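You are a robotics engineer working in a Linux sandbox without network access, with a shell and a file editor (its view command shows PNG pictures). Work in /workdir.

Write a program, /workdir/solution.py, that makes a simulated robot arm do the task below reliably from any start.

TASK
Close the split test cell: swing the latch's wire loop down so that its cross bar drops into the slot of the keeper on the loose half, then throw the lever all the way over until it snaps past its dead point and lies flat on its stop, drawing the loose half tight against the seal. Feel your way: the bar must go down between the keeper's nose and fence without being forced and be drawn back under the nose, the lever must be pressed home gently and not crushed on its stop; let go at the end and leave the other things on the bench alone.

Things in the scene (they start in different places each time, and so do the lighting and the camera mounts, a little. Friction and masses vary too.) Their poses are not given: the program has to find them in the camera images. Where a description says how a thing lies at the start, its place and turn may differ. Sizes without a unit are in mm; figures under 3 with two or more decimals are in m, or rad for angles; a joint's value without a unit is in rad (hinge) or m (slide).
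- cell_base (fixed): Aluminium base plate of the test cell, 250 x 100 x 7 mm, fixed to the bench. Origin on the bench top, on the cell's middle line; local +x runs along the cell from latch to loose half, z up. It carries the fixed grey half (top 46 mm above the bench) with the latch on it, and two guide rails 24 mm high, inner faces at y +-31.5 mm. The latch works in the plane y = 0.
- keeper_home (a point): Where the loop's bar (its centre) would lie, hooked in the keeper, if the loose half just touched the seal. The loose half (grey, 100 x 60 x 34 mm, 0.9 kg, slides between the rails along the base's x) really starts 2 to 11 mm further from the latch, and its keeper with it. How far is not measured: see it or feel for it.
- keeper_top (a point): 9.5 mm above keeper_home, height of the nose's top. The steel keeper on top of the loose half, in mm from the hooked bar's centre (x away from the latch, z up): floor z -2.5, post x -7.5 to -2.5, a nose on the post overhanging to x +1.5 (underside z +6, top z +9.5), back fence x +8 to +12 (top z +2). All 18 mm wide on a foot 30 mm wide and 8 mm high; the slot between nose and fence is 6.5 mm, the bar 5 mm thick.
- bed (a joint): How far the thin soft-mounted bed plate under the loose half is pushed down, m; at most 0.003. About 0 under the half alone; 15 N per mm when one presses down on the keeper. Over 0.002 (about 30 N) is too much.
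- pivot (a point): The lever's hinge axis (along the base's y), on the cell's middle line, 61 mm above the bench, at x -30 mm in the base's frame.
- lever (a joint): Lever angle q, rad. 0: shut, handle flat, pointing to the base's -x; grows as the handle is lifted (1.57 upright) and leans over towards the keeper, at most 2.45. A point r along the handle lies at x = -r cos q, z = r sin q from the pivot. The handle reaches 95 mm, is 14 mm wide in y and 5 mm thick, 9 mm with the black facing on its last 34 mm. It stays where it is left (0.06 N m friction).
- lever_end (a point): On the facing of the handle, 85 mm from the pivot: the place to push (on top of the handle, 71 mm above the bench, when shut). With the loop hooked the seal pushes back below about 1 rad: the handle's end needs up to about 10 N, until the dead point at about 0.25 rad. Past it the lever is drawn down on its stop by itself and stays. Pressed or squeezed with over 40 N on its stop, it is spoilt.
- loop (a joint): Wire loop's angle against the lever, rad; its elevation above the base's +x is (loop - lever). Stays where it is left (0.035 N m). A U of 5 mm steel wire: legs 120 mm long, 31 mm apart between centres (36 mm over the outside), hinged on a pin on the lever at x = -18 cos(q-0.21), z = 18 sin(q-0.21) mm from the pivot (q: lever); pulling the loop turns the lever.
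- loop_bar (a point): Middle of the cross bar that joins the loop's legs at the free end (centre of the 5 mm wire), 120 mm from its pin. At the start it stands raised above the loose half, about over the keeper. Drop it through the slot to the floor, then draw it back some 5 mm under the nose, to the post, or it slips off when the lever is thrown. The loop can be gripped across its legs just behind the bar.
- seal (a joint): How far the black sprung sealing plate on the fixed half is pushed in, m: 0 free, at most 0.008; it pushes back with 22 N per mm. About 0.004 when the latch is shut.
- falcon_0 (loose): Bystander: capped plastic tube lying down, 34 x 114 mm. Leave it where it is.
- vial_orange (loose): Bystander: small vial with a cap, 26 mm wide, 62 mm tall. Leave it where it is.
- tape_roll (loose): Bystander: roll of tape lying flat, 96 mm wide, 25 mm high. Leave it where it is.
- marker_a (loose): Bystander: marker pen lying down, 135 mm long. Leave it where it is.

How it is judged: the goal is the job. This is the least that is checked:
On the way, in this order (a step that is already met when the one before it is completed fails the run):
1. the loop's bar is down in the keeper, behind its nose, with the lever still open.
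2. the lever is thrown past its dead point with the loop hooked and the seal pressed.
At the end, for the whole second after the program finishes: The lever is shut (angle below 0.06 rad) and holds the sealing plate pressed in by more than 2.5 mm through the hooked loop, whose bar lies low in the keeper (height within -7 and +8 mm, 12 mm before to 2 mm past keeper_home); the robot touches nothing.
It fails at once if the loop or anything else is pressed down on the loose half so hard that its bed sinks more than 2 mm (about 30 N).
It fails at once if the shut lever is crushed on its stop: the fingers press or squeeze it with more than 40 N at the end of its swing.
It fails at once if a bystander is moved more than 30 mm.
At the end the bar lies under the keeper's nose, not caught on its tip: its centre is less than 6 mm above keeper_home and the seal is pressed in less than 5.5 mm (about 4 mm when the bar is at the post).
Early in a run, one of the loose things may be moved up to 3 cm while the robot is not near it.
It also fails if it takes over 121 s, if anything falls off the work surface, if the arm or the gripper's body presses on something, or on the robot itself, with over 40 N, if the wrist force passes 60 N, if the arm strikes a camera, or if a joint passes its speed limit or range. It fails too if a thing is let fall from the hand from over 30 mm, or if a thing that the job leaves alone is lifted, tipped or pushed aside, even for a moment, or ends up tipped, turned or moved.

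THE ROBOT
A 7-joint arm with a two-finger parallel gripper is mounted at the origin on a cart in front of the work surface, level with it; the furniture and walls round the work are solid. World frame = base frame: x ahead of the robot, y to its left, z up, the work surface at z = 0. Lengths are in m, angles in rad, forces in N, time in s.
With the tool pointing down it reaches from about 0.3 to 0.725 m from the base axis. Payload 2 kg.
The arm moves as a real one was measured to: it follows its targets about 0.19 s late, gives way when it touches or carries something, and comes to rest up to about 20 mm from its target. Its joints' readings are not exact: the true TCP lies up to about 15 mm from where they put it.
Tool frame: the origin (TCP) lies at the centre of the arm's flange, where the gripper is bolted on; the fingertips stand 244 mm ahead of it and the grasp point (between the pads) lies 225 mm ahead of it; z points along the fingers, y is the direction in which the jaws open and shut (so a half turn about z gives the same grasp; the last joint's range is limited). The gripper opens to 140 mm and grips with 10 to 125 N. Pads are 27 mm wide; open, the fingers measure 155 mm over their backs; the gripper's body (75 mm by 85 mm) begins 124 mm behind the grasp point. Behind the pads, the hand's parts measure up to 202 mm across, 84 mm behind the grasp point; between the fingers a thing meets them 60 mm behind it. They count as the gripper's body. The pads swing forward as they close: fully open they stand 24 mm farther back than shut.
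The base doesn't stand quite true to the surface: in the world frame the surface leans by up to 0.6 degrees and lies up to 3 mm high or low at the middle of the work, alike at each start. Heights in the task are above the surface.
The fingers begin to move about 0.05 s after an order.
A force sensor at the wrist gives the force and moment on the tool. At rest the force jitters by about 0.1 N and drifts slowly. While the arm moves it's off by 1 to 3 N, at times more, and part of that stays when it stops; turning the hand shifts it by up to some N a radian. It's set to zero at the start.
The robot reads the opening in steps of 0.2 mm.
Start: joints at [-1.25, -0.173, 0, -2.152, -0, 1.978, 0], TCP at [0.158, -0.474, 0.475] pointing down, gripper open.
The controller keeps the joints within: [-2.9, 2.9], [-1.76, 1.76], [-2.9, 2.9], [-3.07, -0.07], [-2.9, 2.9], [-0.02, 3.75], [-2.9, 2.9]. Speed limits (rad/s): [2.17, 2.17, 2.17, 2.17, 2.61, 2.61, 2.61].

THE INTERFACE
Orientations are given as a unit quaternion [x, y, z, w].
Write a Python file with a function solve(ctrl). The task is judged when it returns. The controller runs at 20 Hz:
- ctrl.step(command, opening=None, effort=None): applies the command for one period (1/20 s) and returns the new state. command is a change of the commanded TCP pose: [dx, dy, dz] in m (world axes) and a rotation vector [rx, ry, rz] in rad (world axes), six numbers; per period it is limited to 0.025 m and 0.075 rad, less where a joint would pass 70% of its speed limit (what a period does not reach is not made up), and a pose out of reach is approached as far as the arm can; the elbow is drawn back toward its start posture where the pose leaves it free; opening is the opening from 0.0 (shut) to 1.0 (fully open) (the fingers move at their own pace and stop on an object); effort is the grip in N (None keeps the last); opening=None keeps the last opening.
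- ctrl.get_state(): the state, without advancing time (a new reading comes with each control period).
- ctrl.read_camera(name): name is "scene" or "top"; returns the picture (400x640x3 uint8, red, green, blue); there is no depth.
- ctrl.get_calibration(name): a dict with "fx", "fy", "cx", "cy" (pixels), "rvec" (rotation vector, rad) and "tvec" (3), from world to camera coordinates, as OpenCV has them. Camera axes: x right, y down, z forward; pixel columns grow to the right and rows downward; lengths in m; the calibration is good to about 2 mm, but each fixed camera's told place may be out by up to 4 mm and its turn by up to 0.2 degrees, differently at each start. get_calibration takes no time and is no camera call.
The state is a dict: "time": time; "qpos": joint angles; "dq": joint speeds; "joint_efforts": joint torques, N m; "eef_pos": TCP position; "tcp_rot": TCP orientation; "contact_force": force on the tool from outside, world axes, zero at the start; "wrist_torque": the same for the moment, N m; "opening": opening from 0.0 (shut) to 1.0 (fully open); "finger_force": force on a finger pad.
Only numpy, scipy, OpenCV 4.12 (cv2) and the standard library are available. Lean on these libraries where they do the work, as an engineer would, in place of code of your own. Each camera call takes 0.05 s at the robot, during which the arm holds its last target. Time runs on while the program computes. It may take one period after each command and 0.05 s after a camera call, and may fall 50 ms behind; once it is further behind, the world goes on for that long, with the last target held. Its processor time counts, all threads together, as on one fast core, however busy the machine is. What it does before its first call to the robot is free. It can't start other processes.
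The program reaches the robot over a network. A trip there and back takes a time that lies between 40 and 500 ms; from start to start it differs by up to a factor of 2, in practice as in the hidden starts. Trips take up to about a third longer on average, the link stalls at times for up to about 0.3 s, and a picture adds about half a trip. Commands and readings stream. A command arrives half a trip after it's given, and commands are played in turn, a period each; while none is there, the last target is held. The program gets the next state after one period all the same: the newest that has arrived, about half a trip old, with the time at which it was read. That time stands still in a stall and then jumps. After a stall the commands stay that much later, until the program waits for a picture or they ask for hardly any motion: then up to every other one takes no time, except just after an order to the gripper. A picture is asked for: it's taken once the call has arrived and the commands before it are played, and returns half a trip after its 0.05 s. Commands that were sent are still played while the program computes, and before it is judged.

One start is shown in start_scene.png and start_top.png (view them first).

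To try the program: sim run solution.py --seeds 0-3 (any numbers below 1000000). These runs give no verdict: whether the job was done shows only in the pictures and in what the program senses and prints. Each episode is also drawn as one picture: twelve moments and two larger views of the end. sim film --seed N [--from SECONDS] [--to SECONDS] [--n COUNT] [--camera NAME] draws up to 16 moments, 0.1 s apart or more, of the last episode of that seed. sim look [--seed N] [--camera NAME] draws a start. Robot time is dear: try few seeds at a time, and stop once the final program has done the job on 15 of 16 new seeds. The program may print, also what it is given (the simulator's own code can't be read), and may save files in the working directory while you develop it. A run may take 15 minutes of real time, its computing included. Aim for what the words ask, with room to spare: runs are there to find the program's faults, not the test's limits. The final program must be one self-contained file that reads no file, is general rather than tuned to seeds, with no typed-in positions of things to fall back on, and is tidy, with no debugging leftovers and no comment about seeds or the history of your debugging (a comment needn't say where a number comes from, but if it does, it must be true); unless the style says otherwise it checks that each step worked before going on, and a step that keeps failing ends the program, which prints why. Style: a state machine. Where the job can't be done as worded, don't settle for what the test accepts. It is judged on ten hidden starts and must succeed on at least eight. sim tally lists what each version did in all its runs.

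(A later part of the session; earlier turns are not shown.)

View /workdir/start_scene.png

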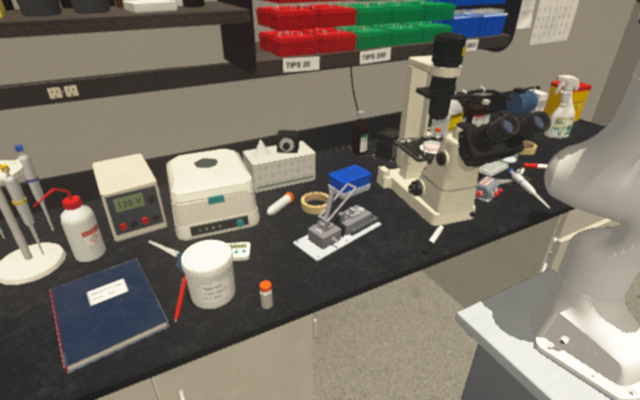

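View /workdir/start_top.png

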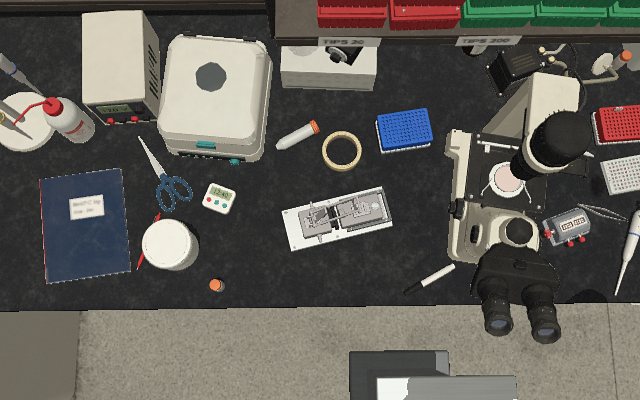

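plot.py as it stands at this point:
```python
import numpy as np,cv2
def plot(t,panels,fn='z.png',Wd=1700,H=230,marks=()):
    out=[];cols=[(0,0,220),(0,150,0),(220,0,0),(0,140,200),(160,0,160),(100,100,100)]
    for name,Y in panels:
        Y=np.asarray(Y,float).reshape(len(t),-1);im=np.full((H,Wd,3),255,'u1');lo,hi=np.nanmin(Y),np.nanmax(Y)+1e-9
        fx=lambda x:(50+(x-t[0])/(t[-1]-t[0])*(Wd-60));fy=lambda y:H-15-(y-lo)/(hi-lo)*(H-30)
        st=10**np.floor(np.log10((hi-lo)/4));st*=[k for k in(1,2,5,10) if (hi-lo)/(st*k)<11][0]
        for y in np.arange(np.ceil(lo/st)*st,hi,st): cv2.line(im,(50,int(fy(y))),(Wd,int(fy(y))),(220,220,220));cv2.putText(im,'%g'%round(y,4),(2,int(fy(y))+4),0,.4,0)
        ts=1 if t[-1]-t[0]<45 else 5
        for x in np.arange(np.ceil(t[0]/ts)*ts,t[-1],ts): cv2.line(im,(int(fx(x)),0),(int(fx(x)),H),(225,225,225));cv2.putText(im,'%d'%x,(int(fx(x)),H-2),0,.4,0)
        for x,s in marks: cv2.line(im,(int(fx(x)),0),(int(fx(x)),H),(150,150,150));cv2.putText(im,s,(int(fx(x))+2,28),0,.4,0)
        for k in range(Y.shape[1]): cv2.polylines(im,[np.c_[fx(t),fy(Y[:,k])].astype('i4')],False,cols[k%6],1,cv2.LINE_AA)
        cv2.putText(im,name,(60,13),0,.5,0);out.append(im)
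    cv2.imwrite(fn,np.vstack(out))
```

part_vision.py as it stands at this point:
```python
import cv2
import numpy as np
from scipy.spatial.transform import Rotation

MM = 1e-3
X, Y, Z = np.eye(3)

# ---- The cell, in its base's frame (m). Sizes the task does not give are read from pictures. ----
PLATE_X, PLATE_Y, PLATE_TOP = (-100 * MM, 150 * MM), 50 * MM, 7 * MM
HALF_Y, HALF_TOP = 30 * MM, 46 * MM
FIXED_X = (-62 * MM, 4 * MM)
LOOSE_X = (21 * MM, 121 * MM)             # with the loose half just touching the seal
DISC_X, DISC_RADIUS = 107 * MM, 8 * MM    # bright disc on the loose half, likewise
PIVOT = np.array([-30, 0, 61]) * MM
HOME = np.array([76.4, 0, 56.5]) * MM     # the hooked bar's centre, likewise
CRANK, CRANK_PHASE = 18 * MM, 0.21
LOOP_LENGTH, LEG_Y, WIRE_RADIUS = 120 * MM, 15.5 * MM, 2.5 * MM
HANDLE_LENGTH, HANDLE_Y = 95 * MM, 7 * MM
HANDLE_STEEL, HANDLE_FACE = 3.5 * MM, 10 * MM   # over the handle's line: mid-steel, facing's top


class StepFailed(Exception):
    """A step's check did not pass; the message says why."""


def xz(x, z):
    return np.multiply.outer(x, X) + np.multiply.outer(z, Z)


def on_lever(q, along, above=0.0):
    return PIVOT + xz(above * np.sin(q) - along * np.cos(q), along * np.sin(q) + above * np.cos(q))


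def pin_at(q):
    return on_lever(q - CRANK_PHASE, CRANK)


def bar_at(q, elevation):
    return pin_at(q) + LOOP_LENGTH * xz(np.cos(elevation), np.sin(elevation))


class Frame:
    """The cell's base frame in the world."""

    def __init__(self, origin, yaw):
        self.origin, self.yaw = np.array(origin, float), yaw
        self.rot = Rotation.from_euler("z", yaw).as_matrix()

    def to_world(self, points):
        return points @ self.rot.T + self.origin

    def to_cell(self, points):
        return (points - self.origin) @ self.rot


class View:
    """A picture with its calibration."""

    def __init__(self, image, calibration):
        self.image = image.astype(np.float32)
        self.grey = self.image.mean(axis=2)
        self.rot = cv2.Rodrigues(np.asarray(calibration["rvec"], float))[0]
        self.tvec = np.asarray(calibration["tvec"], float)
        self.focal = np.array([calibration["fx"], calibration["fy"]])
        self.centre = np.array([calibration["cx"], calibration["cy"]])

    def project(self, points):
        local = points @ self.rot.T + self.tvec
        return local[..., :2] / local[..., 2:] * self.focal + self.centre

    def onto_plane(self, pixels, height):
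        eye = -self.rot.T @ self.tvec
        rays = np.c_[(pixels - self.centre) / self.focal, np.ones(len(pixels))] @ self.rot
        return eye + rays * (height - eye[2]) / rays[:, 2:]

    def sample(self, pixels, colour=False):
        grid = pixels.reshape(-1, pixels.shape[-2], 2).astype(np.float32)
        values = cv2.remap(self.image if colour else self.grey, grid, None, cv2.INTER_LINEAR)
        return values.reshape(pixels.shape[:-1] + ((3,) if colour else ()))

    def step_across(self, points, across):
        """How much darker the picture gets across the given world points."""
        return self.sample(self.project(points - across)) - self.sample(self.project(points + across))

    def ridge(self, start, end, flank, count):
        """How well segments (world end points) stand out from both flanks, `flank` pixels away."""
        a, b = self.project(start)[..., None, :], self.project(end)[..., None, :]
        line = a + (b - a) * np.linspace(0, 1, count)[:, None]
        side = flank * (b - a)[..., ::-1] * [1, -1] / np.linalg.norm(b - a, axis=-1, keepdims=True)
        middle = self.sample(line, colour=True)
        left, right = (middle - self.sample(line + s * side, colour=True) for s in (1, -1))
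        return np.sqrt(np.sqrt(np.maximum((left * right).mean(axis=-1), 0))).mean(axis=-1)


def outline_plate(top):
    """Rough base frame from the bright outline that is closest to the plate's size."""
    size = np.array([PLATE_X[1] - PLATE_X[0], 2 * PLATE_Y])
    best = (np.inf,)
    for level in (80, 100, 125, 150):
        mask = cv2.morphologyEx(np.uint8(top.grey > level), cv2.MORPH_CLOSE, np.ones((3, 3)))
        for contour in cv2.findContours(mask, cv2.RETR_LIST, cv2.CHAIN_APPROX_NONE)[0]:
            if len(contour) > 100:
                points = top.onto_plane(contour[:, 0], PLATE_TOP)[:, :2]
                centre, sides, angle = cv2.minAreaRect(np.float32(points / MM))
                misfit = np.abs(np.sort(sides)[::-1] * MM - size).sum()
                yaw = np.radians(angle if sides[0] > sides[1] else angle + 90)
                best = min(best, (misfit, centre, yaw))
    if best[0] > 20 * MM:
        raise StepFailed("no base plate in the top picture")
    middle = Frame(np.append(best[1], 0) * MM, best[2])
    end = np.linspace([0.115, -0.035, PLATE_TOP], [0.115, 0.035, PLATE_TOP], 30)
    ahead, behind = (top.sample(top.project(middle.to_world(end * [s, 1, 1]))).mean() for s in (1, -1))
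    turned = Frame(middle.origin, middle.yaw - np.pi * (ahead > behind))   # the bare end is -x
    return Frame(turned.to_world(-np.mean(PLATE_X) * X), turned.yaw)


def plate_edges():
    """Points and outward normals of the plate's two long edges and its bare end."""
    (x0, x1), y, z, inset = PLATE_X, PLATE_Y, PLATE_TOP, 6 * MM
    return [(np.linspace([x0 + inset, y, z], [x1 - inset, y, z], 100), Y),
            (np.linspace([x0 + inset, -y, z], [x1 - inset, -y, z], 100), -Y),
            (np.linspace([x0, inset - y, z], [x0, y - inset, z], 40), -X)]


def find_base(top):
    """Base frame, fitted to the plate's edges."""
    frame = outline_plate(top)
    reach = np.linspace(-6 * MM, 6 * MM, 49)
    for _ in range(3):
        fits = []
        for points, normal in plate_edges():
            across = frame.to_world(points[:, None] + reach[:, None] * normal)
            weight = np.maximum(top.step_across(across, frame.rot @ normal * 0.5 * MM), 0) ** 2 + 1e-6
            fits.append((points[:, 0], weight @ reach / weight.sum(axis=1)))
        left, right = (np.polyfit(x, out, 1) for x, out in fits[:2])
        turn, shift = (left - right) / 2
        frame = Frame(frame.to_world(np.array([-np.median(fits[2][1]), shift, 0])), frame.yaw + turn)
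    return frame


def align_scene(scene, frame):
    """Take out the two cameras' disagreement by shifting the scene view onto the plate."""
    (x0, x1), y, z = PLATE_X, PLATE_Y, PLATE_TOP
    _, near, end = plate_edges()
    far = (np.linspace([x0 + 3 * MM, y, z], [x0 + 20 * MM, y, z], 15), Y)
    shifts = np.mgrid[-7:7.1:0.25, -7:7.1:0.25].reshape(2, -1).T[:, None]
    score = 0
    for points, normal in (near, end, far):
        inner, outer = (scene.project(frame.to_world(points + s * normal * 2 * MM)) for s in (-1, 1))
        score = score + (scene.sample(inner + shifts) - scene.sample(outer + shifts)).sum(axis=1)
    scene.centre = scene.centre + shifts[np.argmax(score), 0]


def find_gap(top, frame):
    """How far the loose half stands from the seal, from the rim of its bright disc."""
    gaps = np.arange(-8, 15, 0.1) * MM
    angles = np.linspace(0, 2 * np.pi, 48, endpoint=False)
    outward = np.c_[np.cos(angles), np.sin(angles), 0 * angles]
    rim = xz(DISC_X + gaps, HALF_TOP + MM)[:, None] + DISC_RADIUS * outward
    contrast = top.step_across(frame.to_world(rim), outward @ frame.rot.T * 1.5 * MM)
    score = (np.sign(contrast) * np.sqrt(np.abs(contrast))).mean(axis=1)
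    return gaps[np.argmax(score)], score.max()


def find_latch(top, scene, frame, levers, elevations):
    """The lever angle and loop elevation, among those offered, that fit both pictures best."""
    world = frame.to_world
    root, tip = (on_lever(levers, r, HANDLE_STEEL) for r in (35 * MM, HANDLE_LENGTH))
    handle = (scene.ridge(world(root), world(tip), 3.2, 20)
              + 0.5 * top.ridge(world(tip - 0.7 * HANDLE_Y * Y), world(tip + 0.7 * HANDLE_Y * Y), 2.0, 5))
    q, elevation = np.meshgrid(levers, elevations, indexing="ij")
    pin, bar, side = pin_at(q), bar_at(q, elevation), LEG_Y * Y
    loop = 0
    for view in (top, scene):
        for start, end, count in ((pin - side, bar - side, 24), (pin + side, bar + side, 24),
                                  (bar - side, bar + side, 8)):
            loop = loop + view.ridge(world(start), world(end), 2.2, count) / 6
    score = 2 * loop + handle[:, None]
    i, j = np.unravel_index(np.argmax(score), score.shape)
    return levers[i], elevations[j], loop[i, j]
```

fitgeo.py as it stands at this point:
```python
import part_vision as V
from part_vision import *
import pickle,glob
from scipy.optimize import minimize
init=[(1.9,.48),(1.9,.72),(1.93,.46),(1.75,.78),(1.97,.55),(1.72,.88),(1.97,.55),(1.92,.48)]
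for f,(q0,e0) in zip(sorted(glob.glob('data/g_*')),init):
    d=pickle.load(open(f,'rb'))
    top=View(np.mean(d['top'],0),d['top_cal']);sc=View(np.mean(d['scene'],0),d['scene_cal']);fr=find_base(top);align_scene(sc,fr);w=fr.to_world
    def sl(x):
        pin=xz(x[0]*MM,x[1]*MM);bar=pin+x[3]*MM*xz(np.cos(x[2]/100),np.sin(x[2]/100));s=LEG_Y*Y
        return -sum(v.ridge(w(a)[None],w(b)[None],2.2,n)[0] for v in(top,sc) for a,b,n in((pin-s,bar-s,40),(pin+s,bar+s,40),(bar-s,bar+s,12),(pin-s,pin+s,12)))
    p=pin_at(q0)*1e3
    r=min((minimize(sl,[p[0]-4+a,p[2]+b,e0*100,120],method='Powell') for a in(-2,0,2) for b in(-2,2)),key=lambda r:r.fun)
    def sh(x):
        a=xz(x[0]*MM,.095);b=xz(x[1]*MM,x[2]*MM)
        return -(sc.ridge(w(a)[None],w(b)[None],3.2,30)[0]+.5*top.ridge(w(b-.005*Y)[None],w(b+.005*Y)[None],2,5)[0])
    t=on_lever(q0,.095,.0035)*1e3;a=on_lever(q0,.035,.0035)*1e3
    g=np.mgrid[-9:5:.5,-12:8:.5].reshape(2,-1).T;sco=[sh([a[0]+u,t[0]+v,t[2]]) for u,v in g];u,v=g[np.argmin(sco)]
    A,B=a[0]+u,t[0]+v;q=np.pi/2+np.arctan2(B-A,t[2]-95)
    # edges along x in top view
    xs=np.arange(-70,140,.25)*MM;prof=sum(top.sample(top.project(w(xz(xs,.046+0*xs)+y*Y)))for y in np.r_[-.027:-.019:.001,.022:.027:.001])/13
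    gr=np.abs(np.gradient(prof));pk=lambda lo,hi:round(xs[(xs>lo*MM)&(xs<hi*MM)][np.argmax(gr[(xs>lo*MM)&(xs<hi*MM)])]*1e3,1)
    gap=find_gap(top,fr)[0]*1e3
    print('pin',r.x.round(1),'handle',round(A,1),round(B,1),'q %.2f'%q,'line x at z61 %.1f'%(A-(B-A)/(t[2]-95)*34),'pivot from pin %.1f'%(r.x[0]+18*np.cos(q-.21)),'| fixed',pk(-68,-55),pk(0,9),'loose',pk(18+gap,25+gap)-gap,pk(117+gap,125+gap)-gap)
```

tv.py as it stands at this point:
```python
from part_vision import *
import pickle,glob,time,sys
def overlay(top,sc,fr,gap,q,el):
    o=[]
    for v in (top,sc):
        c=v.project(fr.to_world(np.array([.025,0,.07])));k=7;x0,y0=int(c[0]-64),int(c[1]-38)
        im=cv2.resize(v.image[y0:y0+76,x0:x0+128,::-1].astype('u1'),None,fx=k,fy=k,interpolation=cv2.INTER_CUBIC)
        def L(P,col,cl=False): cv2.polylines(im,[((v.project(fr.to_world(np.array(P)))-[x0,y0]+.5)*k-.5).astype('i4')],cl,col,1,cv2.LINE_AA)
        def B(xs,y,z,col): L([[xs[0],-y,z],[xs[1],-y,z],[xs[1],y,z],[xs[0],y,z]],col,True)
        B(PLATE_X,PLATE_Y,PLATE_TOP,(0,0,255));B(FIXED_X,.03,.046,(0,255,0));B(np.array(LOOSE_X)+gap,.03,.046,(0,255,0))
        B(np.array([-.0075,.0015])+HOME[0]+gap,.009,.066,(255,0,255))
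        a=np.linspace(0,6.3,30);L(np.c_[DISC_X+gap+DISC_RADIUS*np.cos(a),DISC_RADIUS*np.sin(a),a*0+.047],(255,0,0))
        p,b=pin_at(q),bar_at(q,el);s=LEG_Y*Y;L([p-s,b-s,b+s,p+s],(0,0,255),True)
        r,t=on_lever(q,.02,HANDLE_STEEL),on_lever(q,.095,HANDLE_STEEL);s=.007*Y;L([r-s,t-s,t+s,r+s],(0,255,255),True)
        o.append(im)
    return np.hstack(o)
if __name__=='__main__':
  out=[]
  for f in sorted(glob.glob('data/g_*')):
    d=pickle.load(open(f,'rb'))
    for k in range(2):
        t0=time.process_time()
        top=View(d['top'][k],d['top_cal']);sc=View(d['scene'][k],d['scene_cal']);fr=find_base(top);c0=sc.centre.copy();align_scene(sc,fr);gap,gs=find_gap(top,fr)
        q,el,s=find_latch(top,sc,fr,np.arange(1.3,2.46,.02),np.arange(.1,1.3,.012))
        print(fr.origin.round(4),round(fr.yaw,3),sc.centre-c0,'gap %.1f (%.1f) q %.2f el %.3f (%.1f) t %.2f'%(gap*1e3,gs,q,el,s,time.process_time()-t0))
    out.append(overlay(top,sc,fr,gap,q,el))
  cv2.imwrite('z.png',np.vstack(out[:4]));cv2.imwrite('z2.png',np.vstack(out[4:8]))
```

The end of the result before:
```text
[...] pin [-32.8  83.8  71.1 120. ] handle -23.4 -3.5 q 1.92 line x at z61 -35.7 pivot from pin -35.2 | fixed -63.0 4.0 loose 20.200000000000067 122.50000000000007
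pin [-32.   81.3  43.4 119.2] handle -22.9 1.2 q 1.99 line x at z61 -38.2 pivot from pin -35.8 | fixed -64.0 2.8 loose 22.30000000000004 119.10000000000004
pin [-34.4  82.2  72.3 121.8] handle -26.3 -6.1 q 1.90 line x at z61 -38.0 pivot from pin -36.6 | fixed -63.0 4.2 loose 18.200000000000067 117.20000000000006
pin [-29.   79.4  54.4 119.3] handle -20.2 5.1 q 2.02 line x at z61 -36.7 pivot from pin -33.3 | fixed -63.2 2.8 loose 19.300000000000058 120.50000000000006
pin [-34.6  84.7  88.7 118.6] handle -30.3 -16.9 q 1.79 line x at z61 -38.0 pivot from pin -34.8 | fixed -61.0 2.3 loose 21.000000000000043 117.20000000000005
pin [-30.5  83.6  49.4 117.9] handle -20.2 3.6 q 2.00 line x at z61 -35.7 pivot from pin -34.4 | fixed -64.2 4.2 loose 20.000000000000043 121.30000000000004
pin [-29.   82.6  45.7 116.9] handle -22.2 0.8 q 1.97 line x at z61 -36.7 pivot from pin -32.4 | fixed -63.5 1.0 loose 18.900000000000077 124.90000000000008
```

```bash
cd /workdir; python3 - <<'E'
s=open('part_vision.py').read()
s=s.replace("(-100 * MM, 150 * MM)","(-95 * MM, 155 * MM)").replace("(-62 * MM, 4 * MM)","(-58 * MM, 8 * MM)").replace("(21 * MM, 121 * MM) ","(26 * MM, 126 * MM) ").replace("107 * MM, 8","113 * MM, 8")
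a=s.index("def align_scene");b=s.index("def find_gap")
s=s[:a]+'''def align_scene(scene, frame, gap):
    """Take out the two cameras' disagreement by shifting the scene view onto the cell's edges."""
    x0, loose = PLATE_X[0], np.add(LOOSE_X, gap)
    edges = [plate_edges()[2],
             (np.linspace([x0, PLATE_Y, PLATE_TOP], [x0 + 20 * MM, PLATE_Y, PLATE_TOP], 20), Y),
             (np.linspace([FIXED_X[0], -HALF_Y, HALF_TOP], [FIXED_X[0], HALF_Y, HALF_TOP], 20), -X),
             (np.linspace([FIXED_X[1], -HALF_Y, HALF_TOP], [FIXED_X[1], HALF_Y, HALF_TOP], 20), X)]
    edges += [(np.linspace([a, s * HALF_Y, HALF_TOP], [b, s * HALF_Y, HALF_TOP], 20), s * Y)
              for a, b in (FIXED_X, loose) for s in (1, -1)]
    shifts = np.mgrid[-7:7.1:0.25, -7:7.1:0.25].reshape(2, -1).T[:, None]
    score = 0
    for points, normal in edges:
        inner, outer = (scene.project(frame.to_world(points + s * normal * 3 * MM)) for s in (-1, 1))
        score = score + soften(scene.sample(inner + shifts) - scene.sample(outer + shifts)).sum(axis=1)
    scene.centre = scene.centre + shifts[np.argmax(score), 0]


'''+s[b:]
s=s.replace("(np.sign(contrast) * np.sqrt(np.abs(contrast))).mean","soften(contrast).mean")
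s=s.replace("class Frame:",'''def soften(contrast):
    """Keeps a few strong pixels from outvoting many faint ones."""
    return np.sign(contrast) * np.sqrt(np.abs(contrast))


class Frame:''')
open('part_vision.py','w').write(s)
s=open('fitgeo.py').read().replace("align_scene(sc,fr)","align_scene(sc,fr,find_gap(top,fr)[0]);print(sc.centre-[313.7,195.04],end='')").replace("p[0]-4+a","p[0]+a").replace("[-9:5:.5,-12:8:.5]","[-6:6:.25,-9:9:.25]").replace("pk(-68,-55),pk(0,9)","pk(-63,-50),pk(4,13)").replace("18+gap,25+gap","22+gap,30+gap").replace("117+gap,125+gap","122+gap,130+gap")
open('fitgeo.py','w').write(s)
E
python3 fitgeo.py
```

```text
[ 0.50655478 -0.0021779 ]pin [-27.7  80.1  46.4 116.7] handle -12.4 1.5 q 1.82 line x at z61 -21.0 pivot from pin -28.4 | fixed -57.2 6.8 loose 22.000000000000046 129.80000000000007
[2.00655478 1.4978221 ]pin [-28.3  80.3  71.3 120. ] handle -18.4 1.5 q 1.92 line x at z61 -30.7 pivot from pin -30.8 | fixed -58.0 9.0 loose 26.200000000000067 128.50000000000006
[-1.74344522 -0.0021779 ]pin [-25.8  82.2  41.  117.3] handle -17.4 6.2 q 1.98 line x at z61 -32.4 pivot from pin -29.4 | fixed -59.0 7.8 loose 28.300000000000033 125.10000000000004
[0.00655478 2.4978221 ]pin [-29.8  81.   70.  119. ] handle -19.3 -4.9 q 1.81 line x at z61 -27.7 pivot from pin -30.3 | fixed -58.0 9.2 loose 24.20000000000006 123.20000000000007
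[-0.74344522 -0.5021779 ]pin [-24.2  78.7  53.4 118.9] handle -14.2 10.1 q 2.01 line x at z61 -30.0 pivot from pin -28.3 | fixed -58.2 7.8 loose 25.300000000000054 126.50000000000006
[-1.49344522 -0.5021779 ]pin [-29.6  82.8  88.7 118.8] handle -27.1 -11.7 q 1.82 line x at z61 -35.9 pivot from pin -30.4 | fixed -56.0 7.2 loose 27.00000000000004 123.20000000000005
[0.75655478 1.7478221 ]pin [-25.5  81.2  49.3 118.3] handle -15.7 8.9 q 2.01 line x at z61 -31.7 pivot from pin -29.7 | fixed -59.3 9.2 loose 22.70000000000004 127.30000000000005
[-1.49344522 -0.5021779 ]pin [-24.3  81.4  42.3 117. ] handle -11.2 5.8 q 1.88 line x at z61 -21.9 pivot from pin -26.0 | fixed -58.5 6.0 loose 24.90000000000007 126.40000000000006
```

```bash
cd /workdir; python3 - <<'E'
s=open('part_vision.py').read()
a=s.index("def find_latch")
s=s[:a]+'''def find_latch(top, scene, frame, levers, elevations):
    """The lever angle and loop elevation, among those offered, that fit both pictures best."""
    world = frame.to_world
    root, tip, beyond = (on_lever(levers, HANDLE_LENGTH + r * MM, HANDLE_STEEL) for r in (-60, 0, 25))
    handle = (scene.ridge(world(root), world(tip), 3.2, 20)
              - 0.5 * scene.ridge(world(tip), world(beyond), 3.2, 8)      # a leg of the loop would go on
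              + 0.5 * top.ridge(world(tip - 0.7 * HANDLE_Y * Y), world(tip + 0.7 * HANDLE_Y * Y), 2.0, 5))
    q, elevation = np.meshgrid(levers, elevations, indexing="ij")
    pin, bar, side = pin_at(q), bar_at(q, elevation), LEG_Y * Y
    wires = ((pin - side, bar - side, 24), (pin + side, bar + side, 24),
             (bar - side, bar + side, 8), (pin - side, pin + side, 8))
    loop = np.mean([view.ridge(world(start), world(end), 2.2, count)
                    for view in (top, scene) for start, end, count in wires], axis=0)
    score = 3 * loop + handle[:, None]
    i, j = np.unravel_index(np.argmax(score), score.shape)
    return levers[i], elevations[j], loop[i, j]
'''
s=s.replace("HANDLE_STEEL, HANDLE_FACE = 3.5 * MM","HANDLE_STEEL, HANDLE_FACE = 1.5 * MM")
open('part_vision.py','w').write(s)
s=open('tv.py').read().replace("align_scene(sc,fr);gap,gs=find_gap(top,fr)","gap,gs=find_gap(top,fr);align_scene(sc,fr,gap)").replace("k=7","k=4").replace("cv2.imwrite('z.png',np.vstack(out[:4]));cv2.imwrite('z2.png',np.vstack(out[4:8]))","cv2.imwrite('z.png',np.hstack([np.vstack(out[:4]),np.vstack(out[4:8])]))").replace("range(2)","range(1)")
open('tv.py','w').write(s)
E
python3 tv.py
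cat > part_arm.py <<'E'


# ---- The arm: Panda kinematics, and an impedance and joint friction that match its logged torques. ----
PERIOD = 0.05
LINKS = ((0, 0.333, 0), (0, 0, -1), (0, 0.316, 1), (0.0825, 0, 1),       # modified DH: a, d, twist / 90 deg
         (-0.0825, 0.384, -1), (0, 0, 1), (0.088, 0.107, 1))
JOINT_STIFFNESS = np.diag([40, 30, 50, 25, 35, 25, 10])
TOOL_STIFFNESS = np.diag([400, 400, 400, 15, 15, 15])
JOINT_FRICTION = 0.9 * np.array([0.95, 1.2, 0.8, 0.97, 0.4, 0.68, 0.54])   # a little under: no hunting
ELBOW, STEERED = 2, [0, 1, 3, 4, 5, 6]    # the controller chooses the elbow's swing itself
FINGER_LENGTH, PAD_HALF_WIDTH, FULL_OPENING = 244 * MM, 13.5 * MM, 140 * MM
GRIP_FORCE = 20.0
TRAVEL_RADIUS, TRAVEL_HEIGHT = 0.38, 0.475   # fingertips: close to the base, over the bench's apparatus
TRIM_RATE = 0.9                           # 1/s; slow enough for the longest network delay
FREE, NONE = np.ones(3), np.zeros(3)


def kinematics(joints):
    """Flange position, rotation matrix and Jacobian."""
    pose, axes, origins = np.eye(4), [], []
    for (a, d, twist), angle in zip(LINKS, joints):
        ct, st, c, s = 1 - abs(twist), twist, np.cos(angle), np.sin(angle)
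        pose = pose @ np.array([[c, -s, 0, a], [s * ct, c * ct, -st, -st * d],
                                [s * st, c * st, ct, ct * d], [0, 0, 0, 1]])
        axes.append(pose[:3, 2])
        origins.append(pose[:3, 3])
    linear = np.cross(axes, pose[:3, 3] - np.array(origins))
    return pose[:3, 3], pose[:3, :3], np.hstack([linear, axes]).T


def turn_between(start, end):
    return Rotation.from_matrix(end @ start.T).as_rotvec()


def eased(seconds):
    """Progress from 0 to 1, a value per period, starting and ending gently."""
    u = np.linspace(0, 1, max(round(seconds / PERIOD), 1) + 1)[1:]
    return u * u * (3 - 2 * u)


class Arm:
    """Steers the shut fingertips in the cell's frame, making up for the soft, sticky joints."""

    def __init__(self, ctrl, frame):
        self.ctrl, self.frame = ctrl, frame
        self.state = ctrl.get_state()
        self.joints = np.array(self.state["qpos"], float)
        self.sent_position, self.sent_rot, _ = kinematics(self.joints)
        self.slip = np.zeros(7)           # which way each joint last moved, -1 to 1
        self.goal = self.tip
        self.yaw = np.arctan2(self.sent_rot[1, 0], self.sent_rot[0, 0])
        self.pitch = 0.0                  # about the cell's y
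        self.push = np.zeros(3)           # force to exert on top of holding the goal
        self.trim = np.zeros(3)           # learnt correction of the goal
        self.opening = None
        self.goals = deque([self.goal] * 20, maxlen=20)
        self.forces = deque([self.state["contact_force"]], maxlen=8)
        self.zero = np.zeros(3)

    @property
    def tip(self):
        reach = Rotation.from_quat(self.state["tcp_rot"]).apply(FINGER_LENGTH * Z)
        return self.frame.to_cell(self.state["eef_pos"] + reach)

    @property
    def force(self):
        return (np.mean(list(self.forces)[-2:], axis=0) - self.zero) @ self.frame.rot

    @property
    def width(self):
        return self.state["opening"] * FULL_OPENING

    def tare(self):
        self.zero = np.mean(self.forces, axis=0)

    def correct_frame(self, error):
        """Move the cell's frame by a felt error, without moving the arm."""
        self.frame = Frame(self.frame.to_world(error), self.frame.yaw)
        self.goal = self.goal - error
        self.goals = deque((goal - error for goal in self.goals), maxlen=self.goals.maxlen)

    def step(self, trimmed=FREE):
        """One period towards the goal; position errors are trimmed out along the `trimmed` axes."""
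        self.goals.append(self.goal)
        errors = (np.array(self.goals)[:-4] - self.tip) * trimmed
        error = errors[np.argmin(np.linalg.norm(errors, axis=1))]     # off the path, however late
        self.trim = self.trim + TRIM_RATE * PERIOD * np.clip(error, -4 * MM, 4 * MM)

        rot = (Rotation.from_rotvec(self.pitch * self.frame.rot[:, 1])
               * Rotation.from_euler("xz", [np.pi, self.yaw])).as_matrix()
        reach = FINGER_LENGTH * rot[:, 2]
        flange = self.frame.to_world(self.goal + self.trim) - reach
        joints = self.joints.copy()
        joints[ELBOW] += 0.3 * (self.state["qpos"][ELBOW] - joints[ELBOW])
        for _ in range(2):
            position, now, jacobian = kinematics(joints)
            joints[STEERED] += np.linalg.solve(jacobian[:, STEERED],
                                               np.r_[flange - position, turn_between(now, rot)])
        self.slip = np.clip(self.slip + np.clip((joints - self.joints) / 4e-4, -0.5, 0.5), -1, 1)
        self.joints = joints

        push = self.frame.rot @ self.push
        torque = JOINT_FRICTION * self.slip + jacobian.T @ np.r_[push, np.cross(reach, push)]
        stiffness = JOINT_STIFFNESS + jacobian.T @ TOOL_STIFFNESS @ jacobian
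        position, rot, _ = kinematics(joints + np.linalg.solve(stiffness, torque))
        move, turn = position - self.sent_position, turn_between(self.sent_rot, rot)
        share = 1 / max(1, np.linalg.norm(move) / 0.022, np.linalg.norm(turn) / 0.07)
        self.sent_position = self.sent_position + share * move
        self.sent_rot = Rotation.from_rotvec(share * turn).as_matrix() @ self.sent_rot
        opening = None if self.opening is None else self.opening / FULL_OPENING
        self.opening = None
        self.state = self.ctrl.step(share * np.r_[move, turn], opening, GRIP_FORCE)
        self.forces.append(self.state["contact_force"])

    def wait(self, seconds, trimmed=FREE):
        for _ in range(round(seconds / PERIOD)):
            self.step(trimmed)

    def settle(self, tolerance, timeout=3.0):
        """Hold the goal until the fingertips have stayed within the tolerance of it for a moment."""
        near = 0
        for _ in range(round(timeout / PERIOD)):
            self.step()
            near = near + 1 if np.all(np.abs(self.tip - self.goal) < tolerance) else 0
            if near >= 6:
                return
        if np.any(np.abs(self.tip - self.goal) > 2 * np.asarray(tolerance)):
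            raise StepFailed(f"the hand stays {np.round((self.tip - self.goal) / MM, 1)} mm off its goal")

    def set_fingers(self, width):
        self.opening = width

    def follow(self, points, trimmed=FREE, limit=15.0):
        """Follow a path, a point per period; back off and fail if something is in the way."""
        for point in points:
            self.goal = point
            self.step(trimmed)
            if np.linalg.norm(self.force) > limit:
                self.goal = self.tip
                raise StepFailed(f"met {np.round(self.force, 1)} N at {np.round(self.tip / MM)} mm")

    def move(self, target, speed, trimmed=FREE):
        seconds = max(np.linalg.norm(target - self.goal) / speed, 0.4)
        self.follow(self.goal + np.outer(eased(seconds), target - self.goal), trimmed)

    def lean(self, target, push, pitch, seconds):
        """In contact: blend over to a new goal, push and pitch."""
        start = (self.goal, self.push, self.pitch)
        for u in eased(seconds):
            self.goal, self.push, self.pitch = (a + u * (b - a) for a, b in zip(start, (target, push, pitch)))
            self.step(NONE)

    def touch(self, direction, distance, speed, force=3.0):
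        """Creep along an axis until something resists; returns where the fingertips met it."""
        start = self.goal
        for count in range(1, round((distance / speed + 1.0) / PERIOD)):
            self.goal = start + direction * min(count * PERIOD * speed, distance)
            self.step(FREE - np.abs(direction))
            if -self.force @ direction > force:
                self.goal = self.goal + direction * ((self.tip - self.goal) @ direction)
                return self.tip
        raise StepFailed(f"felt nothing on the way to {np.round(self.goal / MM)} mm")

    def swing_to(self, azimuth, yaw):
        """Rise to the travelling height, then swing about the base."""
        def on_circle(angle):
            return self.frame.to_cell(np.array([TRAVEL_RADIUS * np.cos(angle),
                                                TRAVEL_RADIUS * np.sin(angle), TRAVEL_HEIGHT]))

        x, y, _ = self.frame.to_world(self.goal)
        start, start_yaw = np.arctan2(y, x), self.yaw
        self.move(on_circle(start), 0.2, NONE)
        for u in eased(0.6 + 1.4 * abs(azimuth - start)):
            self.yaw = start_yaw + u * (yaw - start_yaw)
            self.follow([on_circle(start + u * (azimuth - start))], NONE, limit=25.0)
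        self.wait(0.5, NONE)
        self.tare()
E
cat > part_task.py <<'E'


# ---- The job. Keeper figures are from the hooked bar's centre. ----
SLOT_AIM = 6.5 * MM                       # between the slot's middle and the fence's edge
SLOT_MOUTH = (4 * MM, 9.5 * MM)           # a bar lowered here slides into the slot when drawn back
ON_FENCE, ON_NOSE = 4.5 * MM, 12 * MM     # height of a bar resting there
UNDER_NOSE = 3.5 * MM                     # how far a hooked bar can be lifted
LOOP_WIDTH = 36 * MM
GRIP_BEHIND, GRIP_DEPTH = 10 * MM, 5 * MM    # fingertips behind and below the bar's centre
PUSH_RADIUS = 83 * MM
ATTEMPTS = 3
TIME_LIMIT = 112.0


def elevation_for(q, height):
    return np.arcsin((height - pin_at(q)[2]) / LOOP_LENGTH)


def lever_for(bar):
    """The open lever angle that puts the bar at the given place."""
    levers = np.arange(0.6, 2.45, 0.005)
    return levers[np.argmin(np.abs(np.linalg.norm(pin_at(levers) - bar * [1, 0, 1], axis=1) - LOOP_LENGTH))]


class Job:
    """The state machine. Each state does a step, checks it and returns the next state."""

    def __init__(self, ctrl):
        self.ctrl = ctrl
        self.arm = self.seen_frame = None
        self.gap = self.lever = self.elevation = None
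        self.rest = None                  # where the bar lies when it is not held
        self.hold = None                  # the bar's place from the fingertips when it is held
        self.grip_elevation = None
        self.aim = SLOT_AIM

    def run(self):
        state, failures = self.look, Counter()
        while state is not None:
            name = state.__name__
            if self.ctrl.get_state()["time"] > TIME_LIMIT:
                return self.give_up(f"out of time before {name}")
            try:
                state = state()
            except StepFailed as failure:
                failures[name] += 1
                self.say(f"{name} failed: {failure}")
                if failures[name] >= ATTEMPTS or name not in self.RETRY:
                    return self.give_up(f"{name}: {failure}")
                state = getattr(self, self.RETRY[name])
        self.say("done: the cell is shut")

    RETRY = {"look": "look", "feel_plate": "feel_plate", "feel_end": "feel_plate",
             "swing_loop_down": "look_again", "grip_loop": "look_again", "place_bar": "place_bar",
             "draw_back": "place_bar", "test_hook": "place_bar", "press_home": "press_home",
             "inspect": "inspect"}

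    def say(self, text):
        print(f"[{self.ctrl.get_state()['time']:5.1f} s] {text}")

    def give_up(self, why):
        self.say(f"giving up: {why}")
        if self.arm is not None:
            self.let_go()
            self.arm.lean(self.arm.goal + 60 * MM * Z, NONE, 0.0, 1.5)

    # -- Helpers --

    def views(self):
        return [View(self.ctrl.read_camera(name), self.ctrl.get_calibration(name)) for name in ("top", "scene")]

    @property
    def bar(self):
        return self.arm.tip * [1, 0, 1] + self.hold

    @property
    def hook(self):
        return HOME + self.gap * X

    def carry(self, bar, push, seconds):
        """Bring the held bar towards a place, turning the hand with the loop."""
        pitch = self.grip_elevation - elevation_for(lever_for(bar), bar[2])
        self.arm.lean(bar - self.hold, push, pitch, seconds)

    def let_go(self):
        arm = self.arm
        if self.hold is not None:
            arm.set_fingers(70 * MM)
            arm.wait(0.9, NONE)
            self.hold = None
        arm.lean(arm.tip, NONE, arm.pitch, 0.2)

    def rise(self, height):
        arm = self.arm
        arm.lean(arm.goal + 12 * MM * Z, NONE, 0.0, 0.4)
        arm.move(arm.goal * [1, 1, 0] + max(height, arm.goal[2]) * Z, 0.12)

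    def stand_clear(self):
        """Take the arm out of both cameras' way."""
        self.rise(0.2)
        x, y, _ = self.seen_frame.origin
        self.arm.swing_to(np.arctan2(y, x) + 0.5, self.arm.yaw)

    def measure_latch(self, top, scene):
        self.gap, clarity = find_gap(top, self.seen_frame)
        if clarity < 2 or not -2 * MM < self.gap < 13.5 * MM:
            raise StepFailed("the loose half is not clear in the top picture")
        align_scene(scene, self.seen_frame, self.gap)
        self.lever, self.elevation, clarity = find_latch(
            top, scene, self.seen_frame, np.arange(1.0, 2.46, 0.02), np.arange(-0.2, 1.25, 0.015))
        if clarity < 3:
            raise StepFailed("the loop is not clear in the pictures")
        self.say(f"gap {self.gap / MM:.1f} mm, lever {self.lever:.2f} rad, loop raised {self.elevation:.2f} rad")

    # -- States --

    def look(self):
        top, scene = self.views()
        self.seen_frame = find_base(top)
        self.measure_latch(top, scene)
        return self.approach

    def look_again(self):
        self.let_go()
        self.stand_clear()
        self.measure_latch(*self.views())
        return self.swing_loop_down

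    def approach(self):
        """Come over the plate's bare end, jaws across the cell, with the last joint far from its limits."""
        arm = self.arm = Arm(self.ctrl, self.seen_frame)
        over = xz(FIXED_X[0] - PAD_HALF_WIDTH - 17 * MM, 0.2)
        x, y, _ = self.seen_frame.to_world(over)
        azimuth = np.arctan2(y, x)
        arm.set_fingers(0.0)
        arm.swing_to(azimuth, azimuth + (self.seen_frame.yaw - azimuth + np.pi / 2) % np.pi - np.pi / 2)
        arm.move(over, 0.2, NONE)
        return self.feel_plate

    def feel_plate(self):
        """Cameras and joint readings disagree by millimetres, so feel for the plate's height."""
        arm = self.arm
        arm.move(arm.goal * [1, 0, 0] + (HALF_TOP + 20 * MM) * Z, 0.12)
        arm.settle(5 * MM)
        arm.tare()
        error = arm.touch(-Z, 85 * MM, 18 * MM)[2] - PLATE_TOP
        if error > 25 * MM:
            arm.move(arm.goal + 15 * MM * Z, 0.04)
            arm.move(arm.goal - 15 * MM * X, 0.04)
            raise StepFailed("came down on the fixed half")
        arm.correct_frame(error * Z)
        self.say(f"the plate is {error / MM:+.1f} mm from its seen height")
        return self.feel_end

    def feel_end(self):
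        """Feel for the fixed half's end face, which places the hand along the cell."""
        arm = self.arm
        stood = arm.tip[0]
        arm.move(arm.goal + 18 * MM * Z, 0.04)
        arm.wait(0.8)
        arm.tare()
        error = arm.touch(X, 50 * MM, 15 * MM, force=2.5)[0] + PAD_HALF_WIDTH - FIXED_X[0]
        arm.correct_frame(error * X)
        arm.move(arm.goal - 12 * MM * X, 0.03)
        self.say(f"the fixed half is {error / MM:+.1f} mm from its seen place")
        if stood - error + PAD_HALF_WIDTH < PLATE_X[0] + 3 * MM:
            raise StepFailed("the height was felt off the plate's end")
        return self.swing_loop_down

    def swing_loop_down(self):
        """Push the bar down along its arc with the shut fingertips until it rests on the keeper."""
        arm = self.arm
        start = bar_at(self.lever, self.elevation) + 18 * MM * Z
        height = max(start[2], PIVOT[2] + HANDLE_LENGTH + 22 * MM)
        arm.set_fingers(0.0)
        self.rise(height)
        arm.move(start * [1, 1, 0] + height * Z, 0.11)
        arm.move(start, 0.05)
        arm.settle(4 * MM)
        arm.tare()
        low = elevation_for(self.lever, HOME[2] + ON_NOSE + 6 * MM)
        if self.elevation > low:
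            u = eased(0.8 + (self.elevation - low) * LOOP_LENGTH / 0.04)
            above = WIRE_RADIUS + (18 * MM - WIRE_RADIUS) * (1 - u) ** 2
            arc = bar_at(self.lever, self.elevation + u * (low - self.elevation))
            arm.follow(arc + np.outer(above, Z), limit=8.0)
        height = arm.touch(-Z, 36 * MM, 8 * MM)[2] - WIRE_RADIUS
        if not -4 * MM < height - HOME[2] < ON_NOSE + 4 * MM:
            raise StepFailed(f"stopped {(height - HOME[2]) / MM:.1f} mm above the slot's floor")
        self.rest = bar_at(self.lever, elevation_for(self.lever, height))
        self.say(f"the bar rests at x, z = {np.round((self.rest - self.hook)[::2] / MM, 1)} mm from the hook")
        return self.grip_loop

    def grip_loop(self):
        """Grip the legs just behind the bar; yielding to them places the hand across the cell."""
        arm = self.arm
        arm.move(self.rest + xz(-GRIP_BEHIND / 2, 10 * MM), 0.03)
        arm.set_fingers(90 * MM)
        arm.wait(0.7)
        arm.move(self.rest - xz(GRIP_BEHIND, GRIP_DEPTH), 0.02)
        arm.settle(np.array([3, 3, 1]) * MM)
        arm.tare()
        self.hold = self.rest - arm.tip * [1, 0, 1]
        self.grip_elevation = elevation_for(self.lever, self.rest[2])
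        arm.set_fingers(0.0)
        for _ in range(40):
            arm.goal = arm.goal + np.clip(arm.force[1], -5, 5) * 2 * MM * PERIOD * Y
            arm.step(NONE)
        if abs(arm.width - LOOP_WIDTH) > 4 * MM:
            raise StepFailed(f"the fingers closed to {arm.width / MM:.1f} mm")
        self.say(f"holding the loop ({arm.width / MM:.1f} mm), {arm.tip[1] / MM:+.1f} mm from its seen line")
        arm.correct_frame(arm.tip[1] * Y)
        along, _, height = self.rest - self.hook
        in_mouth = SLOT_MOUTH[0] < along < SLOT_MOUTH[1] and height < (ON_FENCE + ON_NOSE) / 2
        return self.draw_back if in_mouth else self.place_bar

    def place_bar(self):
        """Lift the bar, turn the lever through the loop until the bar is over the slot, and lower it."""
        arm = self.arm
        clear = (HOME[2] + ON_NOSE + 4 * MM) * Z
        self.carry(self.bar * X + clear, NONE, 1.0)
        arm.wait(0.4, NONE)
        target = self.hook[0] + self.aim
        way = np.sign(target - self.bar[0])
        self.carry(target * X + clear, 2 * way * X, 0.5)
        trail = deque([self.bar[0]] * 9, maxlen=9)
        while way * (target - 2 * trail[-1] + trail[0]) > 0.5 * MM and abs(arm.push[0]) < 14:
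            arm.push = arm.push + 1.5 * way * PERIOD * X
            arm.step(NONE)
            trail.append(self.bar[0])     # its trend tells where the bar will be when an order arrives
        arm.push = NONE
        arm.wait(0.6, NONE)
        self.carry(xz(self.bar[0], HOME[2]), -3 * Z, 2.0)
        arm.wait(1.0, NONE)
        along, _, height = self.bar - self.hook
        self.say(f"the bar is lowered to x, z = {along / MM:.1f}, {height / MM:.1f} mm from the hook")
        if height > (ON_FENCE + ON_NOSE) / 2:
            self.aim = max(self.aim, along + 4 * MM)
            raise StepFailed("the bar came down on the nose")
        return self.draw_back

    def draw_back(self):
        """Press lightly and pull: the bar slides to the slot's floor and on under the nose to the post."""
        arm = self.arm
        start = self.bar
        self.carry(xz(start[0], HOME[2]), -4 * Z, 0.8)
        self.carry(self.hook - MM * X, xz(-13, -4), 3.0)
        arm.wait(1.0, NONE)
        along, _, height = self.bar - self.hook
        self.say(f"drawn back to x, z = {along / MM:.1f}, {height / MM:.1f} mm with {arm.force[0]:.1f} N")
        if height > ON_FENCE:
            self.aim += 3 * MM
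            raise StepFailed("the bar is not down in the slot")
        return self.test_hook

    def test_hook(self):
        """Lift lightly: the nose must stop the bar."""
        arm = self.arm
        low = self.bar
        self.carry(low + 8 * MM * Z, xz(-4, 2), 1.2)
        arm.wait(1.0, NONE)
        lift, resisted = self.bar[2] - low[2], -arm.force[2]
        self.say(f"the bar lifts {lift / MM:.1f} mm against {resisted:.1f} N")
        if lift > UNDER_NOSE + 3 * MM:
            self.aim -= 4 * MM
            raise StepFailed("the nose does not hold the bar")
        self.carry(low, xz(-8, -2), 0.8)
        arm.wait(0.5, NONE)
        self.carry(self.bar, xz(-2, 0), 0.5)
        arm.wait(0.4, NONE)
        self.lever = lever_for(self.bar)
        self.let_go()
        return self.throw_lever

    def throw_lever(self):
        """Push the handle over along its arc with the edge of the shut fingertips."""
        arm = self.arm

        def behind_handle(q):
            return on_lever(q, PUSH_RADIUS, HANDLE_FACE) + PAD_HALF_WIDTH * X

        first, last = self.lever + 0.35, 0.1
        self.rise(behind_handle(first)[2])
        arm.set_fingers(0.0)
        arm.move(behind_handle(first), 0.07)
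        arm.settle(np.array([4, 1.5, 4]) * MM)
        arm.tare()
        peak = 0.0
        for q in first + (last - first) * eased((first - last) * PUSH_RADIUS / 0.022):
            arm.follow([behind_handle(q)], Y, limit=22.0)
            peak = max(peak, np.linalg.norm(arm.force))
        arm.wait(0.8, Y)
        self.say(f"threw the lever from {self.lever:.2f} rad with up to {peak:.1f} N")
        if peak < 3:
            raise StepFailed("the seal did not push back")
        return self.press_home

    def press_home(self):
        """Follow the handle down and press it lightly on its stop."""
        arm = self.arm
        error = arm.touch(-Z, 25 * MM, 6 * MM, force=4.0)[2] - PIVOT[2] - HANDLE_FACE
        self.say(f"the handle stops {error / MM:+.1f} mm from its shut height")
        if abs(error) > 5 * MM:
            raise StepFailed("the lever is not on its stop")
        return self.withdraw

    def withdraw(self):
        self.stand_clear()
        return self.inspect

    def inspect(self):
        """With the hand away, the loose half must stay drawn into the seal."""
        top, _ = self.views()
        gap, _ = find_gap(top, self.seen_frame)
        self.say(f"the seal is pressed in {-gap / MM:.1f} mm")
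        if gap > -2 * MM:
            raise StepFailed("the loose half is not drawn tight")
        return None


def solve(ctrl):
    Job(ctrl).run()
E
cat > build.sh <<'E'
( cat <<'H'
"""Closes the split test cell: hooks the latch's loop in the keeper and throws the lever."""
from collections import Counter, deque

H
cat part_vision.py part_arm.py part_task.py ) > solution.py
E
cat > dev.py <<'E'
import pickle,time,traceback,numpy as np
G={};exec(compile(open('/workdir/solution.py').read(),'solution','exec'),G)
class Wrap:
    def __init__(s,c): s.c=c;s.log=[];s.pics=[];s.job=None
    def step(s,cmd,opening=None,effort=None):
        st=s.c.step(cmd,opening,effort);a=s.job.arm
        s.log.append(dict(st,goal=a.frame.to_world(a.goal),trim=a.trim.copy(),push=np.array(a.push),pitch=a.pitch,zero=a.zero,slip=a.slip.copy()));return st
    def get_state(s): return s.c.get_state()
    def get_calibration(s,n): return s.c.get_calibration(n)
    def read_camera(s,n):
        im=s.c.read_camera(n);s.pics.append((n,im,s.c.get_calibration(n)));return im
def solve(ctrl):
    w=Wrap(ctrl);j=w.job=G['Job'](w);says=[];say=j.say
    j.say=lambda t:(says.append((ctrl.get_state()['time'],t)),say(t))
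    try: j.run()
    except Exception: print(traceback.format_exc())
    fr=j.arm.frame if j.arm else j.seen_frame
    fn='/workdir/data/r_%.4f.pkl'%j.seen_frame.origin[0];print(fn)
    pickle.dump(dict(log=w.log,pics=w.pics,says=says,origin=fr.origin,yaw=fr.yaw),open(fn,'wb'))
E
cat > an.py <<'E'
import sys,pickle;from plot import *
from scipy.spatial.transform import Rotation as Ro
d=pickle.load(open(sys.argv[1],'rb'));lo,hi=map(float,sys.argv[2:4]);L=[l for l in d['log'] if lo<l['time']<hi]
g=lambda k:np.array([l[k] for l in L]);C=Ro.from_euler('z',d['yaw']).as_matrix();R=Ro.from_quat(g('tcp_rot'))
ax=R.apply([0,0,1.]);tip=(g('eef_pos')+.244*ax-d['origin'])@C*1e3;goal=(g('goal')-d['origin'])@C*1e3;ax=ax@C
m=[(t,s[:22]) for t,s in d['says'] if lo<t<hi]
plot(g('time'),[('x tip/goal',np.c_[tip[:,0],goal[:,0]]),('z',np.c_[tip[:,2],goal[:,2]]),('y',np.c_[tip[:,1],goal[:,1]]),('F',(g('contact_force')-g('zero'))@C),('trim',g('trim')*1e3),('pitch meas/goal, roll; width/10',np.c_[np.degrees(np.c_[-ax[:,0],g('pitch'),ax[:,1]]),g('opening')*14])],marks=m)
E
sh build.sh; sim run dev.py --seeds 0 --film
```

View /workdir/z.png

```text
[0.5072 0.1873 0.    ] -1.259 [0.5  0.25] gap 5.0 (7.6) q 1.90 el 0.448 (4.8) t 0.43
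[0.5552 0.2346 0.    ] -1.913 [2.   1.25] gap 10.0 (6.5) q 1.90 el 0.724 (5.7) t 0.40
[0.5618 0.2203 0.    ] -1.514 [-1.75  0.  ] gap 1.8 (3.4) q 1.94 el 0.436 (4.6) t 0.37
[0.4897 0.3049 0.    ] -1.859 [0.  2.5] gap 9.7 (7.2) q 1.82 el 0.724 (6.5) t 0.40
[0.4494 0.2612 0.    ] -1.869 [-0.75 -0.5 ] gap 7.6 (5.0) q 2.00 el 0.520 (6.2) t 0.40
[0.5441 0.2055 0.    ] -1.724 [-1.5 -0.5] gap 3.0 (5.9) q 1.80 el 0.904 (5.4) t 0.39
[0.5168 0.1977 0.    ] -1.763 [0.75 1.75] gap 3.9 (4.5) q 1.98 el 0.508 (5.2) t 0.35
[0.5091 0.275  0.    ] -1.658 [-1.5 -0.5] gap 11.8 (5.4) q 1.94 el 0.436 (5.5) t 0.33
seed 0: ran (61.22 s, 0.12 s of it while the program computed)
  peaks (forces smoothed over 0.04 s; joint_speed as a share of its limit): {'wrist_N': 8.82, 'joint_speed': 0.32}
  printed:
    [  1.1 s] gap 10.0 mm, lever 1.90 rad, loop raised 0.72 rad
    [ 13.3 s] the plate is +10.0 mm from its seen height
    [ 17.1 s] the fixed half is +0.5 mm from its seen place
    [ 26.4 s] the bar rests at x, z = [4.7 6.8] mm from the hook
    [ 31.1 s] holding the loop (34.2 mm), +7.5 mm from its seen line
    [ 36.0 s] drawn back to x, z = -7.3, -1.3 mm with 8.0 N
    [ 38.1 s] the bar lifts 3.3 mm against 4.9 N
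    [ 50.5 s] threw the lever from 1.13 rad with up to 7.6 N
    [ 53.5 s] the handle stops +0.4 mm from its shut height
    [ 59.7 s] the seal is pressed in 3.0 mm
    [ 59.7 s] done: the cell is shut
    /workdir/data/r_0.5552.pkl
seed 0 drawn, picture: /workdir/pics/film_10_0.png
1 run
```

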